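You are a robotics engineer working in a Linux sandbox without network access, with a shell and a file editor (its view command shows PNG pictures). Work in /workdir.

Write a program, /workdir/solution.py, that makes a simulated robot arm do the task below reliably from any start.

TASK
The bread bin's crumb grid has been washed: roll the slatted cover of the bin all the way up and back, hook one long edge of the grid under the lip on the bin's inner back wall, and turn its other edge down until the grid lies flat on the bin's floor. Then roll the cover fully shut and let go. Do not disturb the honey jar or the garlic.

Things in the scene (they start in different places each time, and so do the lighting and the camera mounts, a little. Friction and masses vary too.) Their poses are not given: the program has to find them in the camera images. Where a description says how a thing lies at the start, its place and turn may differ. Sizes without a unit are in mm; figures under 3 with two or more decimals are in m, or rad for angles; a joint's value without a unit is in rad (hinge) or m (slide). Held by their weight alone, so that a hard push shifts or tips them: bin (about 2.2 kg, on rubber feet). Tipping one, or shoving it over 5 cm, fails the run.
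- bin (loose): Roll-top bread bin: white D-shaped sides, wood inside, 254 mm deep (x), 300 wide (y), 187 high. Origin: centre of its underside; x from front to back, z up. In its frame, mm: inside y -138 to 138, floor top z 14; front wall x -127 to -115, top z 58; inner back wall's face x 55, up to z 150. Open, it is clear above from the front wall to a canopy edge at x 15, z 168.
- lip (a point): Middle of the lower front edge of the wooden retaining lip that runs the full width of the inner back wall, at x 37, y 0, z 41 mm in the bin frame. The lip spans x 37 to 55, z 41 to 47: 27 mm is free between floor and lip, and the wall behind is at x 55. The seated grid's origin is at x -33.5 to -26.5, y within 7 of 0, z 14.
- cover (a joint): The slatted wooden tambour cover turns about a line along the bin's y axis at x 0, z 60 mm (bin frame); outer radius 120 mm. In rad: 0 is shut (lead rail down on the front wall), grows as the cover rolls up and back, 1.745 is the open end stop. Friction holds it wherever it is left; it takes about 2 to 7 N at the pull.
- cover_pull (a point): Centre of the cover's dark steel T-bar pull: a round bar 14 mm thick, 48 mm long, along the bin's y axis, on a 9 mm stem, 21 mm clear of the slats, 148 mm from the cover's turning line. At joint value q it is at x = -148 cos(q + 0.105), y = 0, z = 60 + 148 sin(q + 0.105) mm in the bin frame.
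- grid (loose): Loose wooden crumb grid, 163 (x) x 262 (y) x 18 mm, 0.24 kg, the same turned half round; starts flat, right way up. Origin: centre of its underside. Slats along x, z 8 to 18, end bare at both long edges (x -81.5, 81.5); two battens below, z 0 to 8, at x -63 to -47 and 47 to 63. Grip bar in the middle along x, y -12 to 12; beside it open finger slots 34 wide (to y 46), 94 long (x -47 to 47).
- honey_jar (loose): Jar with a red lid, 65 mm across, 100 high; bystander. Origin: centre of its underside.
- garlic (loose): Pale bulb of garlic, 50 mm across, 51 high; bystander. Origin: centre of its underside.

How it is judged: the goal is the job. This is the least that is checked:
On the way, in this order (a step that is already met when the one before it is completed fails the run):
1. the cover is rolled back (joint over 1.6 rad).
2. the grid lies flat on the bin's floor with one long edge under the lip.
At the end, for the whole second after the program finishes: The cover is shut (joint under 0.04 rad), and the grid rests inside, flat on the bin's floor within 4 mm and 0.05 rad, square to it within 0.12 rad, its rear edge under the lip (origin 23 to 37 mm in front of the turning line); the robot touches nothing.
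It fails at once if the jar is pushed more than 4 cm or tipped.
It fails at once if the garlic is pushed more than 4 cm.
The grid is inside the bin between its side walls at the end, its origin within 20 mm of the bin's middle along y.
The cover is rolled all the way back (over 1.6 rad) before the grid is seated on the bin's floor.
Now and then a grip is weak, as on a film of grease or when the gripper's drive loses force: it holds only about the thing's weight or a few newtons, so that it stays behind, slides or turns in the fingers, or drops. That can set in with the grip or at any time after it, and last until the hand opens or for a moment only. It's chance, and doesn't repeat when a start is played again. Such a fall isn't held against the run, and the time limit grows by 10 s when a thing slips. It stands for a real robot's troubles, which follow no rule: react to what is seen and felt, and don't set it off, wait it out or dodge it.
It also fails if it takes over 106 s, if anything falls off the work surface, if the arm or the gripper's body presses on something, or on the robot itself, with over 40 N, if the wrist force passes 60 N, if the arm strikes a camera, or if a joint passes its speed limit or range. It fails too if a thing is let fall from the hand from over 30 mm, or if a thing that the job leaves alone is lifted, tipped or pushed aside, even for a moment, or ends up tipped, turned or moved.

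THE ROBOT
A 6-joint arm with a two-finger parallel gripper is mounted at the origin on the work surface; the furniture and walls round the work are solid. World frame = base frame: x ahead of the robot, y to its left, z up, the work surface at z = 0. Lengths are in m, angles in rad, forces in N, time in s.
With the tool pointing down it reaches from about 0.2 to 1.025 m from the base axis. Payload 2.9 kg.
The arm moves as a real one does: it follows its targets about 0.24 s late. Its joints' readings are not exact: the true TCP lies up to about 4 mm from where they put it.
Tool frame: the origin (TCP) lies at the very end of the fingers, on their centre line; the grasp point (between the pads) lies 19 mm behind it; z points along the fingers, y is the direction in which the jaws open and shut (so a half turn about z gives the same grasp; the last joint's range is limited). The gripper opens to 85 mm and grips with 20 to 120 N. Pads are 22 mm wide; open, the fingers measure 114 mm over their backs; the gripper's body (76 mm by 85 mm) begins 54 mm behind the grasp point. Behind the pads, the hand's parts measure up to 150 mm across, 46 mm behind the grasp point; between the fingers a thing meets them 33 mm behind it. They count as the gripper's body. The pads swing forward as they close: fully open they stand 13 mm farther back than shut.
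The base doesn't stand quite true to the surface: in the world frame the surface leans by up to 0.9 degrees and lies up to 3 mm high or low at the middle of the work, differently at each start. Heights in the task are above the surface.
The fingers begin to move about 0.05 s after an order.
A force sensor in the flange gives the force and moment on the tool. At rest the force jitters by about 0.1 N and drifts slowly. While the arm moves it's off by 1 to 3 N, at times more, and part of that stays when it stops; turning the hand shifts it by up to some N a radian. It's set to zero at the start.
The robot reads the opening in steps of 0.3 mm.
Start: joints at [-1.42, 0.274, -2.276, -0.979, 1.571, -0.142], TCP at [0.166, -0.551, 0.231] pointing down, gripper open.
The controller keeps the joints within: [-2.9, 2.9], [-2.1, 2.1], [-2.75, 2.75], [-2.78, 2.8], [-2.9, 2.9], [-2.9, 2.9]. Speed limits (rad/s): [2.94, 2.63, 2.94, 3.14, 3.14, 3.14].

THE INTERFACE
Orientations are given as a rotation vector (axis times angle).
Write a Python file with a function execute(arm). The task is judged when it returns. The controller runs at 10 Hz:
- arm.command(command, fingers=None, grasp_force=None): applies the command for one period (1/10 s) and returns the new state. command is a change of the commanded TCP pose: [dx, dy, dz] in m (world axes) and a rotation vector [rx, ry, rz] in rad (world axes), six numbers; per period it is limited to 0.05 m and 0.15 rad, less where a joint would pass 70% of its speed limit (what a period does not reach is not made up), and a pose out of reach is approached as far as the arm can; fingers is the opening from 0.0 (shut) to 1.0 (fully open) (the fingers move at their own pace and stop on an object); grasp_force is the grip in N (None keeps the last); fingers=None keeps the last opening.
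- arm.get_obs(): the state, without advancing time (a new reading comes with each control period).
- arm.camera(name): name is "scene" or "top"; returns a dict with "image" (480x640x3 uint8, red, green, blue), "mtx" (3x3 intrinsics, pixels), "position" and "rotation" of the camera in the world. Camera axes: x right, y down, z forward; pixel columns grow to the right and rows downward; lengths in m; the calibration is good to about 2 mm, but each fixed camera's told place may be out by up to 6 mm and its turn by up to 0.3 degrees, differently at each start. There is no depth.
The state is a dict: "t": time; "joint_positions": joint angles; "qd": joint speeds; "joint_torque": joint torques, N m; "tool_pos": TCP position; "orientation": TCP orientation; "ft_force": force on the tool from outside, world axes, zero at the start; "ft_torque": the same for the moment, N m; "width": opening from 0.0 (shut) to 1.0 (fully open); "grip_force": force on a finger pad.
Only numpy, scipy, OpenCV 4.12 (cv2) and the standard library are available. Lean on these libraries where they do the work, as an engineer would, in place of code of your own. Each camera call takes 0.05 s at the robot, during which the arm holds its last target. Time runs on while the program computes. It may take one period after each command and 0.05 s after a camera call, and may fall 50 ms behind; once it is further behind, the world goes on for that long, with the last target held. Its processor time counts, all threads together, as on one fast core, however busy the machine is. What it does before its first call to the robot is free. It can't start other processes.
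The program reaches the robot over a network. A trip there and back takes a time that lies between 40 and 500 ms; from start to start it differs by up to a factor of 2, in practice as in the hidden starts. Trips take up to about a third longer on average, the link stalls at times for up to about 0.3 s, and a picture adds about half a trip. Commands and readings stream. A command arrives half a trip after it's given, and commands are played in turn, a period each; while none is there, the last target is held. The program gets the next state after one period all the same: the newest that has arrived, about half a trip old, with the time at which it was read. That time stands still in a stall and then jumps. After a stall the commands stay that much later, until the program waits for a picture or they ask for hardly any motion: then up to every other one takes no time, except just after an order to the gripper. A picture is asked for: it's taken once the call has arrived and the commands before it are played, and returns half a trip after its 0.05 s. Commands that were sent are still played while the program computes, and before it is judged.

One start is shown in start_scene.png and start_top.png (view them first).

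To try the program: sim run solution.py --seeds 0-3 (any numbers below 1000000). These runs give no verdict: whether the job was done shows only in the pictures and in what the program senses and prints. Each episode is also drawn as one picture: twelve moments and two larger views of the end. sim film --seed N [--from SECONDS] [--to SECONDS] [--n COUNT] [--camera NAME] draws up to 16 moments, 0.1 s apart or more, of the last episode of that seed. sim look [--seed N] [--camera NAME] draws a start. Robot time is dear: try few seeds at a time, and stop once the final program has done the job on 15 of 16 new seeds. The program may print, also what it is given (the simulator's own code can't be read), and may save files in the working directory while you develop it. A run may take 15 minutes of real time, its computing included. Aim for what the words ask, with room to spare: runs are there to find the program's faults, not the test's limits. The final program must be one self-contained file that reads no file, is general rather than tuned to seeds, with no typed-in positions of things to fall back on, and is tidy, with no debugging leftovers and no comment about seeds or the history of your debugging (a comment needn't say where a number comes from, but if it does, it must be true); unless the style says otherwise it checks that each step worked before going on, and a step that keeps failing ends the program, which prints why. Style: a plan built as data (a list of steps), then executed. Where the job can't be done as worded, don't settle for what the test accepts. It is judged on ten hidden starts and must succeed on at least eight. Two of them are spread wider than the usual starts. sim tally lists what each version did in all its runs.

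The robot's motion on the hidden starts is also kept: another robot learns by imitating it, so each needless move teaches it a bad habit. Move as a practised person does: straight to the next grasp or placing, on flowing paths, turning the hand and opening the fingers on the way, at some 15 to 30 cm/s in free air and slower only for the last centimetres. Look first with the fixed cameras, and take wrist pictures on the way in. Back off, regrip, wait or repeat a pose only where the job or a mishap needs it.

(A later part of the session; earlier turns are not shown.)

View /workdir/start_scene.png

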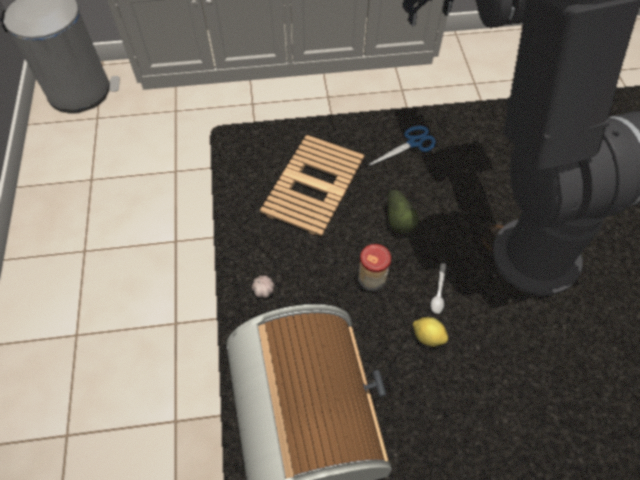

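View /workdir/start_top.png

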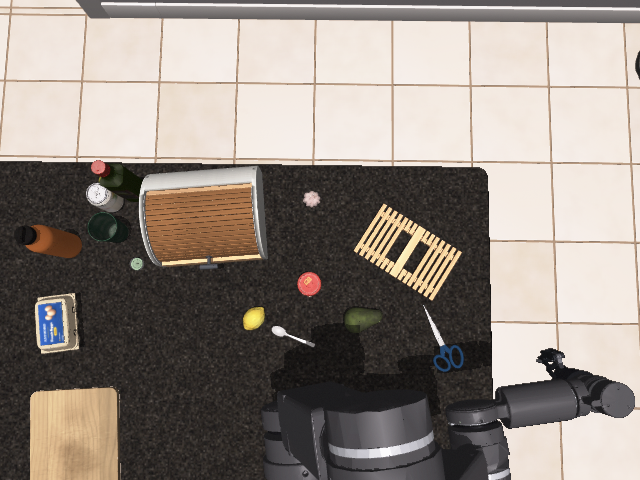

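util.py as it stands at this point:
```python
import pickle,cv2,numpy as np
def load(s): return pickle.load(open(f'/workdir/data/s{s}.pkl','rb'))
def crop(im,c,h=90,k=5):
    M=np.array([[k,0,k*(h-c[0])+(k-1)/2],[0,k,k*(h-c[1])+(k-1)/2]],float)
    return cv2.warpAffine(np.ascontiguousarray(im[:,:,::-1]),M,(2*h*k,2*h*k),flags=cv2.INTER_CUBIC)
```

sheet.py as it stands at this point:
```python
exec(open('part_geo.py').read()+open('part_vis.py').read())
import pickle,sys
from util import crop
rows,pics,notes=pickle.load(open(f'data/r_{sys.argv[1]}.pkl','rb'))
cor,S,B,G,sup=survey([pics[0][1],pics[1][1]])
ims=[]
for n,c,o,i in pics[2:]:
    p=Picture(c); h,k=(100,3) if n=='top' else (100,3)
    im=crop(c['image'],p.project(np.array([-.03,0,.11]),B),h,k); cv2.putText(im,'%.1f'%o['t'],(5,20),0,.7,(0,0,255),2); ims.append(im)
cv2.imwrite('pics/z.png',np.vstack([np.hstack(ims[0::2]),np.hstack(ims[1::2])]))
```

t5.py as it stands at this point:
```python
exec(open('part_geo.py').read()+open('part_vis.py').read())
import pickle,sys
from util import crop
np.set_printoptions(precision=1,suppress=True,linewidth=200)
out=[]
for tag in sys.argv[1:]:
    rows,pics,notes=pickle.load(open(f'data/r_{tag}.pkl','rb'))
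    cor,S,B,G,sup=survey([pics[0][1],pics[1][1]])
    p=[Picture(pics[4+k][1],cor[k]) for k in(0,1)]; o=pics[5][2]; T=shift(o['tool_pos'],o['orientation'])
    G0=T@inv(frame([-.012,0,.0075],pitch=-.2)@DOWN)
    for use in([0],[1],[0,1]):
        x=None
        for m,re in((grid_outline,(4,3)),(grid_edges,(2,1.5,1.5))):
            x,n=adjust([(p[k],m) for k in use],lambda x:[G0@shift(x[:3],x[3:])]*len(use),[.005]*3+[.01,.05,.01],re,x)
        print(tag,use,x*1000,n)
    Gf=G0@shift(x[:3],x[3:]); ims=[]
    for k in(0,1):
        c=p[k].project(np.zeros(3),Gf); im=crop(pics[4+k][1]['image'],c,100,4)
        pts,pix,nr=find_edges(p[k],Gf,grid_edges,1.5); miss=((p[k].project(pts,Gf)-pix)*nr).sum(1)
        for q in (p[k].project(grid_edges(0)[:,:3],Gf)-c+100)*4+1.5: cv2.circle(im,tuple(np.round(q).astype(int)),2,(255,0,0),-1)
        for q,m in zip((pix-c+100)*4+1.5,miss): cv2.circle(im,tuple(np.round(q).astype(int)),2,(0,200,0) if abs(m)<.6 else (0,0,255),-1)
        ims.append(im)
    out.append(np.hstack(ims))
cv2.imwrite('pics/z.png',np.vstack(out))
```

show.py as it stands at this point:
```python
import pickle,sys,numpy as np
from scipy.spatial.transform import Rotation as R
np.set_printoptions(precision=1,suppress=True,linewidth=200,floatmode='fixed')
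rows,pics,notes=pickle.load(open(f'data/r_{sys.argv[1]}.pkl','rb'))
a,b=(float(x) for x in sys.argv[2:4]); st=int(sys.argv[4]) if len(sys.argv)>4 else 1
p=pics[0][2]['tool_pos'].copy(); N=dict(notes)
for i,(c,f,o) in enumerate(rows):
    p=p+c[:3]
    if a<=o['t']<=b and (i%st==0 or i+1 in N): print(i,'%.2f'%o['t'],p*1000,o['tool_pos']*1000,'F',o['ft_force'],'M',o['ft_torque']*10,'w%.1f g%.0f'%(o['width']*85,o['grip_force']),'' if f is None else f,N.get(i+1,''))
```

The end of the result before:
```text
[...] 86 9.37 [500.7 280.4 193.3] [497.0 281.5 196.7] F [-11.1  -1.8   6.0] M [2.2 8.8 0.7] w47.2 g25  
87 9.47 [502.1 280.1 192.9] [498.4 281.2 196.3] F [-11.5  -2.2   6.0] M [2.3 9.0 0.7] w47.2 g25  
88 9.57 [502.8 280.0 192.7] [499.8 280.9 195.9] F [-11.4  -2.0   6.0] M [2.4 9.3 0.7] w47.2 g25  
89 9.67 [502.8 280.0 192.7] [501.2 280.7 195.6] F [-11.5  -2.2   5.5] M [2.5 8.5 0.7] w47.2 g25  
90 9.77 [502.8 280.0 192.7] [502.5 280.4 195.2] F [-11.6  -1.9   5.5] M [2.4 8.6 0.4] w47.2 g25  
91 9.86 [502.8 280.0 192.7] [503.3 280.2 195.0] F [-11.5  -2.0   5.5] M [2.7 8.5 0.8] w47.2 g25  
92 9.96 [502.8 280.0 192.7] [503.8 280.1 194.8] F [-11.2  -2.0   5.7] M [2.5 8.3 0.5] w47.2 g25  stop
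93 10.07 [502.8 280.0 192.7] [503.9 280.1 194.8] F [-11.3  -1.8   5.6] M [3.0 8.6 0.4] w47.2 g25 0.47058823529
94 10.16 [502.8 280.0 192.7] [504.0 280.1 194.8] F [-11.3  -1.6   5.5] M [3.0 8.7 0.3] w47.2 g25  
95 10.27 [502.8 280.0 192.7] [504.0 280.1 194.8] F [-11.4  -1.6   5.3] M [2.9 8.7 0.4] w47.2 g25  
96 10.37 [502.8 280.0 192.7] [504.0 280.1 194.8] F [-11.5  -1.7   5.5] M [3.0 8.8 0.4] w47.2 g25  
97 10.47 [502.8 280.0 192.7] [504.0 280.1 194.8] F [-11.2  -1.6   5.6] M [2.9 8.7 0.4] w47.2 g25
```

```bash
cd /workdir; cat > t7.py <<'E'
exec(open('part_geo.py').read()+open('part_vis.py').read())
from util import load,crop
import pickle
from scipy.signal import find_peaks
np.set_printoptions(precision=3,suppress=True,linewidth=200)
def grooves(k,B,q):
    A=np.arange(max(q-.1,.7),2.02,.002); P=np.stack(np.broadcast_arrays(-.1195*np.cos(A)[:,None],np.r_[np.linspace(-.12,-.04,60),np.linspace(.04,.12,60)][None],.06+.1195*np.sin(A)[:,None]),-1)
    v=sample(k.rgb,k.project(P,B)).mean(1)[:,1]; i,_=find_peaks(-v,prominence=3); g=v[14:]-v[:-14]
    return A[i]-q,A[7+g.argmax()]-q
for s in(0,1,3,6,17,5,9):
    d=load(s); cor,S,B,G,sup=survey([d['top'],d['scene']]); p=[Picture(d[n],c) for n,c in zip(('top','scene'),cor)]; q=cover_angle(p,B)
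    print(s,round(q,3),*grooves(p[0],B,q))
ims=[]
for tag in(3223771,3392015):
    rows,pics,notes=pickle.load(open(f'data/r_{tag}.pkl','rb'))
    cor,S,B,G,sup=survey([pics[0][1],pics[1][1]])
    p=[Picture(pics[-2+k][1],cor[k]) for k in(0,1)]
    x,n=adjust([(k,body_edges) for k in p],lambda x:[B@shift([x[0],x[1],0],x[2]*Z)]*2,[.02,.02,.05],(7,4,2,1.5));B=B@shift([x[0],x[1],0],x[2]*Z)
    q=cover_angle(p,B); print(q,[cover_angle([k],B) for k in p],*grooves(p[0],B,q),*grooves(p[1],B,q))
    for k in(0,1): ims.append(crop(pics[-2+k][1]['image'],p[k].project(pull_at(q),B),60,4))
cv2.imwrite('pics/z.png',np.hstack(ims))
E
python3 t7.py
```

View /workdir/pics/z.png

```text
0 0.368 [0.43  0.544 0.658 0.774 0.888 1.004 1.118 1.234 1.35  1.464 1.578] 1.1340779224058541
1 0.031 [0.759 0.869 0.985 1.099 1.213 1.329 1.445 1.559 1.675 1.751 1.881] 1.793348179453299
3 0.045 [0.771 0.885 0.995 1.113 1.227 1.343 1.459 1.573 1.689 1.769] 1.8070568885097684
6 0.057 [0.655 0.763 0.877 0.993 1.107 1.223 1.337 1.451 1.567 1.683] 1.4673330879015716
17 0.028 [0.76  0.872 0.986 1.102 1.218 1.332 1.448 1.562 1.678] 1.7923863938518223
5 0.391 [0.429 0.543 0.657 0.773 0.887 1.003 1.117 1.233 1.349 1.463 1.579] 1.1330663092816762
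9 0.193 [0.533 0.641 0.755 0.869 0.983 1.099 1.215 1.329 1.445 1.559 1.675 1.753] 1.7906841956708055
1.7416536716584718 [np.float64(1.7415213122050024), np.float64(1.741948330197857)] [-0.074 -0.002  0.086  0.168] -0.050000000000000044 [0.084 0.168] 0.18600000000000017
1.677622121010702 [np.float64(1.6776874497358512), None] [-0.008  0.17   0.286] 0.010000000000000009 [0.128 0.308] 0.3280000000000005
```

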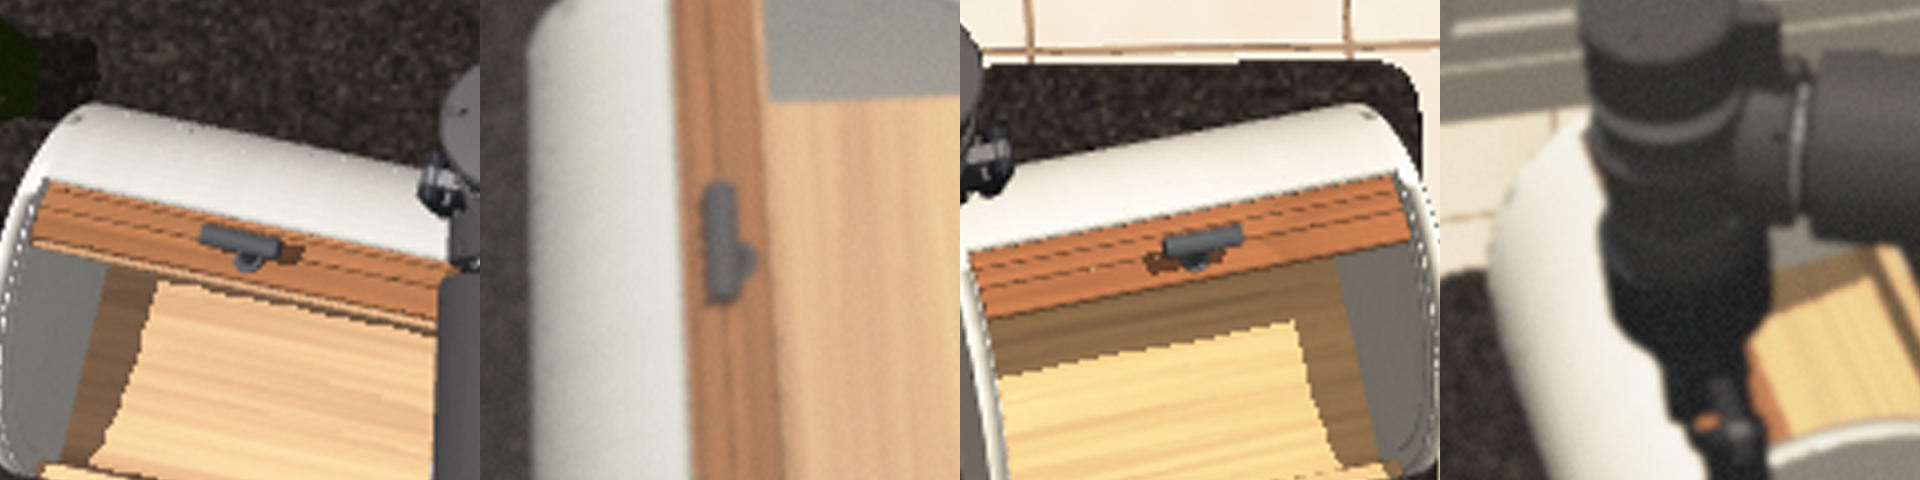

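```bash
cd /workdir; cat > t8.py <<'E'
exec(open('part_geo.py').read()+open('part_vis.py').read())
import pickle,sys
np.set_printoptions(precision=1,suppress=True,linewidth=200,formatter={'float':'{:6.1f}'.format})
rows,pics,notes=pickle.load(open(f'data/r_{sys.argv[1]}.pkl','rb')); a,b=map(int,sys.argv[2:4])
cor,S,B,G,sup=survey([pics[0][1],pics[1][1]])
f0=rows[a][2]['ft_force'];m0=rows[a][2]['ft_torque']
for i in range(a,b):
    o=rows[i][2]; T=inv(B)@shift(o['tool_pos'],o['orientation']); p=apply(T,[0,0,-.013])-[0,0,.06]; A=np.arctan2(p[2],-p[0]); F=(o['ft_force']-f0)@B[:3,:3]; M=(o['ft_torque']-m0)@B[:3,:3]
    print(i,'q %.3f r %.1f y %4.1f  Fr %5.1f Ft %5.1f Fy %5.1f'%(A-.105,np.hypot(p[0],p[2])*1000,p[1]*1000,F@[-np.cos(A),0,np.sin(A)],F@[np.sin(A),0,np.cos(A)],F[1]),'M',M*100,'dq',(o['joint_positions']-rows[i-1][2]['joint_positions'])[:5]*1000,'tau',o['joint_torque'][1:3],'g%.0f'%o['grip_force'])
E
python3 t8.py 3223771 51 93; python3 t8.py 3392015 37 84
```

```text
51 q 0.369 r 148.7 y -0.9  Fr   0.0 Ft   0.0 Fy   0.0 M [   0.0    0.0    0.0] dq [   0.0    0.9   -0.0   -1.9   -0.0] tau [   5.5   -7.3] g0
52 q 0.369 r 148.6 y -0.8  Fr   0.1 Ft   0.2 Fy  -0.3 M [  -0.4    0.2   -0.6] dq [   0.0    0.5    0.0   -0.9   -0.0] tau [   7.3   -5.2] g0
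53 q 0.368 r 148.7 y -0.6  Fr   0.4 Ft   2.5 Fy  -1.3 M [ -33.5  -15.1   10.8] dq [   0.0    0.5    0.0   -0.8    1.2] tau [   7.4   -3.4] g25
54 q 0.367 r 148.7 y -0.6  Fr   2.3 Ft   2.6 Fy   0.5 M [   0.6    7.4   11.4] dq [   0.0    0.4   -0.0   -0.0    0.1] tau [   7.3   -1.0] g25
55 q 0.367 r 148.7 y -0.6  Fr   2.5 Ft   2.5 Fy   0.9 M [  13.4   16.9   11.6] dq [   0.0    0.1    0.0   -0.0    0.0] tau [   1.0    2.3] g25
56 q 0.367 r 148.7 y -0.6  Fr   2.6 Ft   2.5 Fy   1.0 M [  14.0   17.0   12.0] dq [   0.0   -0.0    0.0   -0.0    0.0] tau [-107.3   24.4] g25
57 q 0.367 r 148.7 y -0.6  Fr   1.4 Ft  -5.2 Fy   0.1 M [  35.2   55.1   12.1] dq [   0.0   -5.8    3.1   13.4    0.0] tau [-165.3   29.3] g24
58 q 0.402 r 148.6 y  0.3  Fr   2.1 Ft  -6.6 Fy  -7.6 M [ -96.1   90.3  -22.3] dq [  -2.5  -22.9    8.1   31.2   -0.1] tau [-131.5   28.7] g24
59 q 0.467 r 148.6 y  1.4  Fr  -4.5 Ft  -5.9 Fy  -4.8 M [ -95.9   23.9   -8.7] dq [  -6.2  -32.9    9.9   37.0   -0.1] tau [-101.4   28.9] g24
60 q 0.518 r 148.6 y  1.6  Fr  -4.6 Ft  -6.0 Fy  -5.0 M [ -92.4   13.4   -2.1] dq [  -6.0  -26.8    9.1   34.1   -0.0] tau [ -98.6   29.8] g24
61 q 0.574 r 148.7 y  1.6  Fr  -4.7 Ft  -5.8 Fy  -4.1 M [ -76.3   20.2   -3.2] dq [  -7.6  -29.4   11.7   40.8    0.0] tau [ -97.4   31.3] g24
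62 q 0.625 r 148.8 y  1.6  Fr  -5.1 Ft  -5.9 Fy  -4.4 M [ -75.4   22.6   -2.7] dq [  -7.4  -25.1   11.7   36.8    0.0] tau [ -94.8   32.1] g24
63 q 0.672 r 148.8 y  1.6  Fr  -5.1 Ft  -5.6 Fy  -3.7 M [ -66.0   23.4   -0.7] dq [  -7.1  -21.0   11.4   32.5    0.0] tau [ -92.4   32.7] g24
64 q 0.723 r 148.9 y  1.5  Fr  -4.4 Ft  -4.8 Fy  -2.0 M [ -43.8   35.3   -2.5] dq [  -7.9  -20.6   12.9   33.7    0.0] tau [ -90.0   33.4] g24
65 q 0.774 r 149.0 y  1.5  Fr  -3.3 Ft  -5.7 Fy  -1.6 M [ -31.3   60.6   -2.1] dq [  -8.1  -18.0   13.3   31.7    0.0] tau [ -87.8   34.0] g24
66 q 0.829 r 149.0 y  1.4  Fr   1.5 Ft  -5.5 Fy  -0.5 M [ -12.8  120.8   -3.7] dq [  -9.2  -16.8   15.1   32.3    0.1] tau [ -89.4   36.6] g24
67 q 0.882 r 149.0 y  1.4  Fr   0.6 Ft  -5.1 Fy  -0.6 M [ -20.2  100.2   -1.3] dq [  -8.8  -12.7   13.9   25.8   -0.0] tau [ -81.5   34.1] g24
68 q 0.938 r 149.0 y  1.3  Fr   1.2 Ft  -5.0 Fy   3.1 M [  48.6  112.7    0.3] dq [  -9.7  -11.3   15.1   25.8    0.1] tau [ -82.1   34.8] g24
69 q 0.997 r 149.0 y  1.3  Fr   2.1 Ft  -5.6 Fy   4.9 M [  85.0  124.2    1.4] dq [ -10.3   -9.3   16.5   25.3    0.1] tau [ -79.7   33.4] g24
70 q 1.044 r 149.0 y  1.2  Fr   5.6 Ft  -4.9 Fy   5.6 M [  96.0  139.1   -4.9] dq [  -8.1   -5.6   13.6   19.4    0.0] tau [ -79.1   33.7] g24
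71 q 1.094 r 149.0 y  1.2  Fr   8.6 Ft  -4.4 Fy   4.8 M [  92.1  159.3    2.0] dq [  -8.8   -4.2   15.0   19.5    0.0] tau [ -76.2   33.7] g25
72 q 1.150 r 148.7 y  1.3  Fr  26.2 Ft  -5.4 Fy  -1.2 M [ -22.1  255.1   -4.8] dq [  -9.6   -1.5   16.6   18.2   -0.0] tau [ -47.2   32.4] g26
73 q 1.198 r 148.5 y  1.3  Fr  20.3 Ft  -5.1 Fy  -0.2 M [  -9.1  205.0    2.1] dq [  -8.3    0.0   14.2   14.4   -0.0] tau [ -26.4   32.0] g26
74 q 1.253 r 148.7 y  1.1  Fr  -0.4 Ft  -4.9 Fy   7.3 M [ 143.8   99.4   -0.2] dq [  -9.6    0.1   16.2   16.9    0.1] tau [ -10.8   34.2] g24
75 q 1.301 r 149.1 y  0.5  Fr -13.4 Ft  -4.0 Fy   2.8 M [  57.0   50.5    3.5] dq [  -8.9    0.1   13.9   14.9   -0.1] tau [  16.5   41.4] g23
76 q 1.354 r 149.8 y  0.3  Fr -11.0 Ft  -4.2 Fy   2.7 M [  57.3   71.9   -0.5] dq [  -9.1    2.7   14.6   10.5    0.0] tau [  27.1   42.4] g23
77 q 1.410 r 149.4 y  0.4  Fr   3.7 Ft  -4.6 Fy   0.3 M [   5.4  103.0   -6.0] dq [  -9.0    7.6   16.2    8.7   -0.0] tau [  14.3   38.4] g24
78 q 1.464 r 149.5 y  0.5  Fr   9.6 Ft  -4.6 Fy  -4.8 M [ -90.1  108.1   -1.8] dq [  -8.4    7.9   15.0    6.1   -0.1] tau [  15.8   34.8] g25
79 q 1.523 r 149.6 y  0.4  Fr   4.7 Ft  -4.0 Fy  -2.1 M [ -27.0   89.5    1.6] dq [  -9.2    9.2   16.4    7.1    0.0] tau [  17.1   35.4] g25
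80 q 1.569 r 149.8 y  0.4  Fr   4.0 Ft  -3.3 Fy   0.5 M [  -0.3   87.3    0.5] dq [  -7.1    8.3   13.1    4.9    0.0] tau [  19.9   35.9] g25
81 q 1.618 r 149.9 y  0.4  Fr   6.3 Ft  -4.2 Fy  -1.7 M [ -31.3   78.4   -0.7] dq [  -7.2    9.9   13.5    3.6   -0.0] tau [   8.7   31.5] g25
82 q 1.656 r 149.9 y  0.4  Fr   6.4 Ft  -3.7 Fy  -1.6 M [ -17.7   66.3   -1.5] dq [  -5.5    8.2   10.3    2.2    0.0] tau [   1.2   29.0] g25
83 q 1.680 r 150.0 y  0.4  Fr   5.2 Ft  -4.0 Fy   0.1 M [  11.2   68.3   -4.1] dq [  -3.5    5.3    6.5    1.3    0.0] tau [   5.1   31.2] g25
84 q 1.693 r 150.1 y  0.4  Fr   4.4 Ft  -3.7 Fy   1.3 M [  29.4   70.9   -0.8] dq [  -1.9    3.0    3.6    0.8    0.0] tau [   8.7   33.0] g25
85 q 1.703 r 150.1 y  0.4  Fr   4.9 Ft  -4.0 Fy   1.2 M [  28.9   72.1   -3.1] dq [  -1.4    2.3    2.7    0.5    0.0] tau [  10.7   33.1] g25
86 q 1.714 r 150.1 y  0.4  Fr   5.4 Ft  -3.4 Fy   1.2 M [  21.9   61.7   -1.5] dq [  -1.5    2.7    3.0    0.2   -0.0] tau [  10.0   33.2] g25
87 q 1.724 r 150.2 y  0.4  Fr   5.3 Ft  -3.6 Fy   0.8 M [  21.6   63.9   -1.1] dq [  -1.4    2.4    2.7    0.3    0.0] tau [   9.9   33.1] g25
88 q 1.734 r 150.2 y  0.4  Fr   5.2 Ft  -3.7 Fy   1.0 M [  22.3   66.9   -0.9] dq [  -1.3    2.4    2.6    0.2    0.0] tau [   9.8   33.2] g25
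89 q 1.743 r 150.2 y  0.4  Fr   4.7 Ft  -3.6 Fy   0.8 M [  25.2   59.4   -1.1] dq [  -1.3    2.4    2.6    0.2   -0.0] tau [   9.3   33.2] g25
90 q 1.752 r 150.2 y  0.4  Fr   4.6 Ft  -3.8 Fy   1.0 M [  23.4   60.3   -4.6] dq [  -1.2    2.2    2.4    0.2    0.0] tau [   7.0   32.5] g25
91 q 1.758 r 150.3 y  0.4  Fr   4.6 Ft  -3.8 Fy   1.0 M [  26.3   60.0   -0.1] dq [  -0.8    1.5    1.6    0.1   -0.0] tau [   5.4   32.0] g25
92 q 1.762 r 150.3 y  0.4  Fr   4.9 Ft  -3.5 Fy   1.0 M [  25.3   57.9   -2.6] dq [  -0.4    0.8    0.8    0.1    0.0] tau [   6.3   32.4] g25
37 q 0.038 r 147.7 y -0.5  Fr   0.0 Ft   0.0 Fy   0.0 M [   0.0    0.0    0.0] dq [   0.0    0.1    0.2   -1.5   -0.0] tau [  -1.6   19.4] g0
38 q 0.038 r 147.7 y -0.6  Fr  -0.3 Ft   0.0 Fy  -0.0 M [   0.7    0.1    0.6] dq [   0.0    0.3    0.0   -0.5    0.0] tau [  -1.4   19.1] g0
39 q 0.039 r 147.9 y -1.1  Fr   1.2 Ft   1.5 Fy   1.0 M [  23.2   10.2  -14.9] dq [  -0.0    0.4    0.3   -1.3   -2.0] tau [  -1.8   16.9] g26
40 q 0.038 r 147.9 y -1.1  Fr   0.3 Ft   2.3 Fy  -0.9 M [ -24.7   -4.9  -13.9] dq [   0.0    0.3    0.0   -0.0   -0.0] tau [  -1.9   15.8] g26
41 q 0.037 r 147.9 y -1.1  Fr  -0.5 Ft   2.4 Fy  -2.4 M [ -54.7  -16.7  -14.2] dq [  -0.0    0.2    0.0   -0.0   -0.0] tau [  -2.5   14.4] g26
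42 q 0.037 r 147.9 y -1.1  Fr  -0.4 Ft   2.3 Fy  -2.7 M [ -54.9  -18.5  -13.8] dq [   0.0    0.0    0.0   -0.0   -0.0] tau [ -84.1   13.7] g26
43 q 0.038 r 148.2 y -0.4  Fr  -6.0 Ft  -4.5 Fy  -4.8 M [-137.0 -105.7  -31.8] dq [   0.0   -3.6    0.0    7.5    0.0] tau [-156.7   15.4] g25
44 q 0.060 r 149.0 y  0.2  Fr  -4.9 Ft  -4.6 Fy  -3.6 M [-133.0  -64.9  -38.1] dq [   0.4  -16.5   -0.0   20.9   -0.0] tau [-140.9   21.3] g25
45 q 0.104 r 149.2 y  0.3  Fr   1.4 Ft  -6.7 Fy  -4.0 M [ -89.2   78.6   -2.1] dq [   2.0  -24.6    1.0   26.2   -0.1] tau [-135.2   24.5] g25
46 q 0.159 r 149.2 y  0.2  Fr   4.3 Ft  -7.3 Fy   1.8 M [  36.4  133.9   -7.2] dq [   3.4  -29.2    2.8   31.3    0.0] tau [-112.8   28.0] g25
47 q 0.218 r 149.0 y  0.1  Fr   4.6 Ft  -6.5 Fy   2.1 M [  41.3  142.2   -3.8] dq [   4.5  -28.7    3.9   30.8   -0.0] tau [-105.7   30.3] g25
48 q 0.270 r 148.9 y  0.1  Fr   5.8 Ft  -6.4 Fy   1.4 M [  29.0  175.2   -8.8] dq [   4.8  -26.2    5.6   31.6   -0.0] tau [-108.9   30.8] g25
49 q 0.321 r 148.8 y  0.1  Fr   5.2 Ft  -6.5 Fy   1.2 M [  15.2  158.6   -4.7] dq [   5.2  -24.9    6.9   32.0    0.0] tau [-108.3   31.4] g25
50 q 0.374 r 148.7 y  0.0  Fr   5.5 Ft  -6.2 Fy   1.6 M [  21.4  165.8   -2.3] dq [   5.9  -23.9    8.0   32.0   -0.0] tau [-105.6   32.4] g25
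51 q 0.426 r 148.5 y -0.0  Fr   4.7 Ft  -6.0 Fy   1.2 M [  16.6  152.4   -6.3] dq [   6.4  -22.6    9.1   31.7    0.0] tau [-103.0   33.2] g25
52 q 0.479 r 148.4 y -0.1  Fr   7.2 Ft  -6.7 Fy   1.2 M [  19.7  181.8   -2.6] dq [   7.0  -21.0   10.1   31.2   -0.0] tau [-100.8   34.1] g25
53 q 0.531 r 148.2 y -0.1  Fr   8.3 Ft  -5.5 Fy   0.6 M [  21.5  208.1   -6.3] dq [   7.4  -19.4   11.1   30.5   -0.0] tau [ -98.9   34.7] g25
54 q 0.584 r 148.0 y -0.2  Fr   6.5 Ft  -5.7 Fy   1.4 M [  20.5  176.8   -8.5] dq [   7.9  -17.6   12.0   29.6    0.0] tau [ -96.9   35.4] g25
55 q 0.637 r 147.8 y -0.3  Fr  10.0 Ft  -6.0 Fy   1.7 M [  31.4  231.4   -0.7] dq [   8.3  -15.8   12.8   28.5   -0.0] tau [ -95.1   36.0] g25
56 q 0.690 r 147.7 y -0.4  Fr  10.2 Ft  -6.3 Fy   2.0 M [  30.1  229.6  -11.3] dq [   8.6  -13.9   13.5   27.4   -0.0] tau [ -93.3   36.6] g25
57 q 0.744 r 147.5 y -0.5  Fr  11.1 Ft  -5.6 Fy   1.9 M [  38.6  250.0   -8.6] dq [   9.0  -12.1   14.1   26.2   -0.0] tau [ -91.5   37.1] g25
58 q 0.798 r 147.3 y -0.6  Fr  13.4 Ft  -5.8 Fy   3.1 M [  48.7  258.2   -8.4] dq [   9.2  -10.3   14.7   24.9   -0.0] tau [ -89.7   37.4] g25
59 q 0.852 r 147.1 y -0.7  Fr  16.6 Ft  -6.1 Fy   3.5 M [  76.5  289.2    1.7] dq [   9.5   -8.5   15.2   23.5   -0.0] tau [ -87.7   37.7] g25
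60 q 0.906 r 147.0 y -0.8  Fr  19.3 Ft  -6.6 Fy   5.4 M [ 105.5  307.5    1.4] dq [   9.7   -6.8   15.7   22.1    0.0] tau [ -85.7   38.1] g25
61 q 0.961 r 146.9 y -0.9  Fr  21.4 Ft  -5.3 Fy   7.2 M [ 139.8  306.4   -7.8] dq [   9.9   -5.1   16.0   20.8    0.0] tau [ -82.9   38.6] g24
62 q 1.015 r 146.8 y -1.0  Fr  22.9 Ft  -5.8 Fy   9.3 M [ 174.6  304.9   -2.0] dq [  10.1   -3.4   16.3   19.4   -0.0] tau [ -80.8   38.6] g24
63 q 1.070 r 146.6 y -1.1  Fr  34.4 Ft  -6.6 Fy  12.4 M [ 245.6  379.3   -2.8] dq [  10.2   -1.1   16.7   17.7    0.0] tau [ -52.2   37.9] g24
64 q 1.126 r 146.5 y -1.1  Fr  29.8 Ft  -6.5 Fy  13.7 M [ 260.0  317.3   -6.3] dq [  10.3   -0.0   16.9   16.6    0.1] tau [ -21.9   37.8] g23
65 q 1.181 r 146.9 y -1.0  Fr   6.7 Ft  -4.7 Fy   4.4 M [  87.1  133.8  -15.1] dq [  10.3    0.1   16.7   16.3    0.0] tau [  -5.3   39.0] g21
66 q 1.235 r 147.7 y -0.8  Fr -11.7 Ft  -3.5 Fy  -2.7 M [ -49.2   10.8   -1.5] dq [  10.0    0.3   16.4   15.8    0.0] tau [  13.6   43.2] g23
67 q 1.292 r 148.1 y -1.0  Fr   1.2 Ft  -3.8 Fy   0.4 M [   8.3   88.0    2.7] dq [  10.2    3.7   17.6   12.8    0.9] tau [  12.8   42.0] g23
68 q 1.354 r 148.4 y -1.1  Fr   9.8 Ft  -4.2 Fy   5.2 M [ 102.7  115.0   -3.7] dq [  10.5    6.2   18.8   11.0    2.2] tau [   9.1   37.1] g24
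69 q 1.411 r 148.7 y -1.2  Fr   6.9 Ft  -3.6 Fy   2.6 M [  64.5   95.1   -7.6] dq [  10.2    6.6   17.5   10.1    0.3] tau [   9.7   37.7] g23
70 q 1.464 r 149.1 y -1.2  Fr   5.2 Ft  -3.7 Fy   1.1 M [  25.9   86.7   -4.2] dq [   9.6    7.2   16.6    9.0   -0.0] tau [  10.8   38.6] g23
71 q 1.517 r 149.5 y -1.3  Fr   5.8 Ft  -3.1 Fy   1.8 M [  31.4   72.8   -1.9] dq [   9.3    8.3   16.6    7.8    0.0] tau [  11.9   38.5] g23
72 q 1.571 r 149.8 y -1.4  Fr   7.7 Ft  -3.1 Fy   2.5 M [  49.3   70.4   -1.8] dq [   9.2    9.5   16.6    6.5    0.0] tau [   8.7   36.7] g23
73 q 1.619 r 150.2 y -1.4  Fr   8.0 Ft  -3.6 Fy   3.7 M [  60.4   59.2   -3.5] dq [   8.2    9.4   14.9    5.0    0.0] tau [  -2.3   31.8] g22
74 q 1.653 r 150.4 y -1.4  Fr   7.0 Ft  -2.9 Fy   0.5 M [   5.6   54.1   -4.7] dq [   5.6    7.0   10.4    3.1    0.3] tau [  -5.2   31.0] g22
75 q 1.673 r 150.5 y -1.5  Fr   7.1 Ft  -3.5 Fy   0.4 M [   3.4   49.3   -2.3] dq [   3.3    4.2    6.1    1.8    0.1] tau [  -1.4   33.1] g22
76 q 1.686 r 150.7 y -1.5  Fr   6.5 Ft  -3.3 Fy  -0.7 M [  -8.0   48.5   -0.5] dq [   2.2    2.8    4.1    1.3   -0.0] tau [   1.4   34.6] g22
77 q 1.697 r 150.7 y -1.5  Fr   5.8 Ft  -2.9 Fy  -0.4 M [  -9.5   48.6   -0.2] dq [   1.8    2.4    3.4    0.9   -0.0] tau [   2.1   35.0] g22
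78 q 1.708 r 150.8 y -1.5  Fr   5.7 Ft  -3.0 Fy  -0.5 M [  -7.7   46.3   -1.7] dq [   1.7    2.4    3.2    0.7    0.0] tau [   2.2   35.0] g22
79 q 1.718 r 150.9 y -1.5  Fr   6.0 Ft  -3.2 Fy  -0.2 M [   2.0   44.7    0.8] dq [   1.6    2.3    3.1    0.6    0.0] tau [   2.1   35.0] g22
80 q 1.728 r 151.0 y -1.5  Fr   6.3 Ft  -2.9 Fy  -0.1 M [  -2.3   42.3   -0.8] dq [   1.6    2.3    3.0    0.6   -0.0] tau [   2.2   34.9] g22
81 q 1.738 r 151.0 y -1.5  Fr   6.6 Ft  -3.2 Fy  -0.5 M [  -7.3   39.2   -1.6] dq [   1.6    2.3    3.0    0.6    0.0] tau [   1.9   34.9] g22
82 q 1.747 r 151.1 y -1.6  Fr   6.5 Ft  -3.3 Fy   0.1 M [   2.2   39.0   -1.4] dq [   1.5    2.3    2.9    0.5    0.0] tau [   0.2   34.0] g22
83 q 1.754 r 151.1 y -1.6  Fr   6.7 Ft  -3.0 Fy  -0.3 M [   0.2   34.8   -1.8] dq [   1.1    1.7    2.1    0.4    0.0] tau [  -1.7   33.2] g22
```

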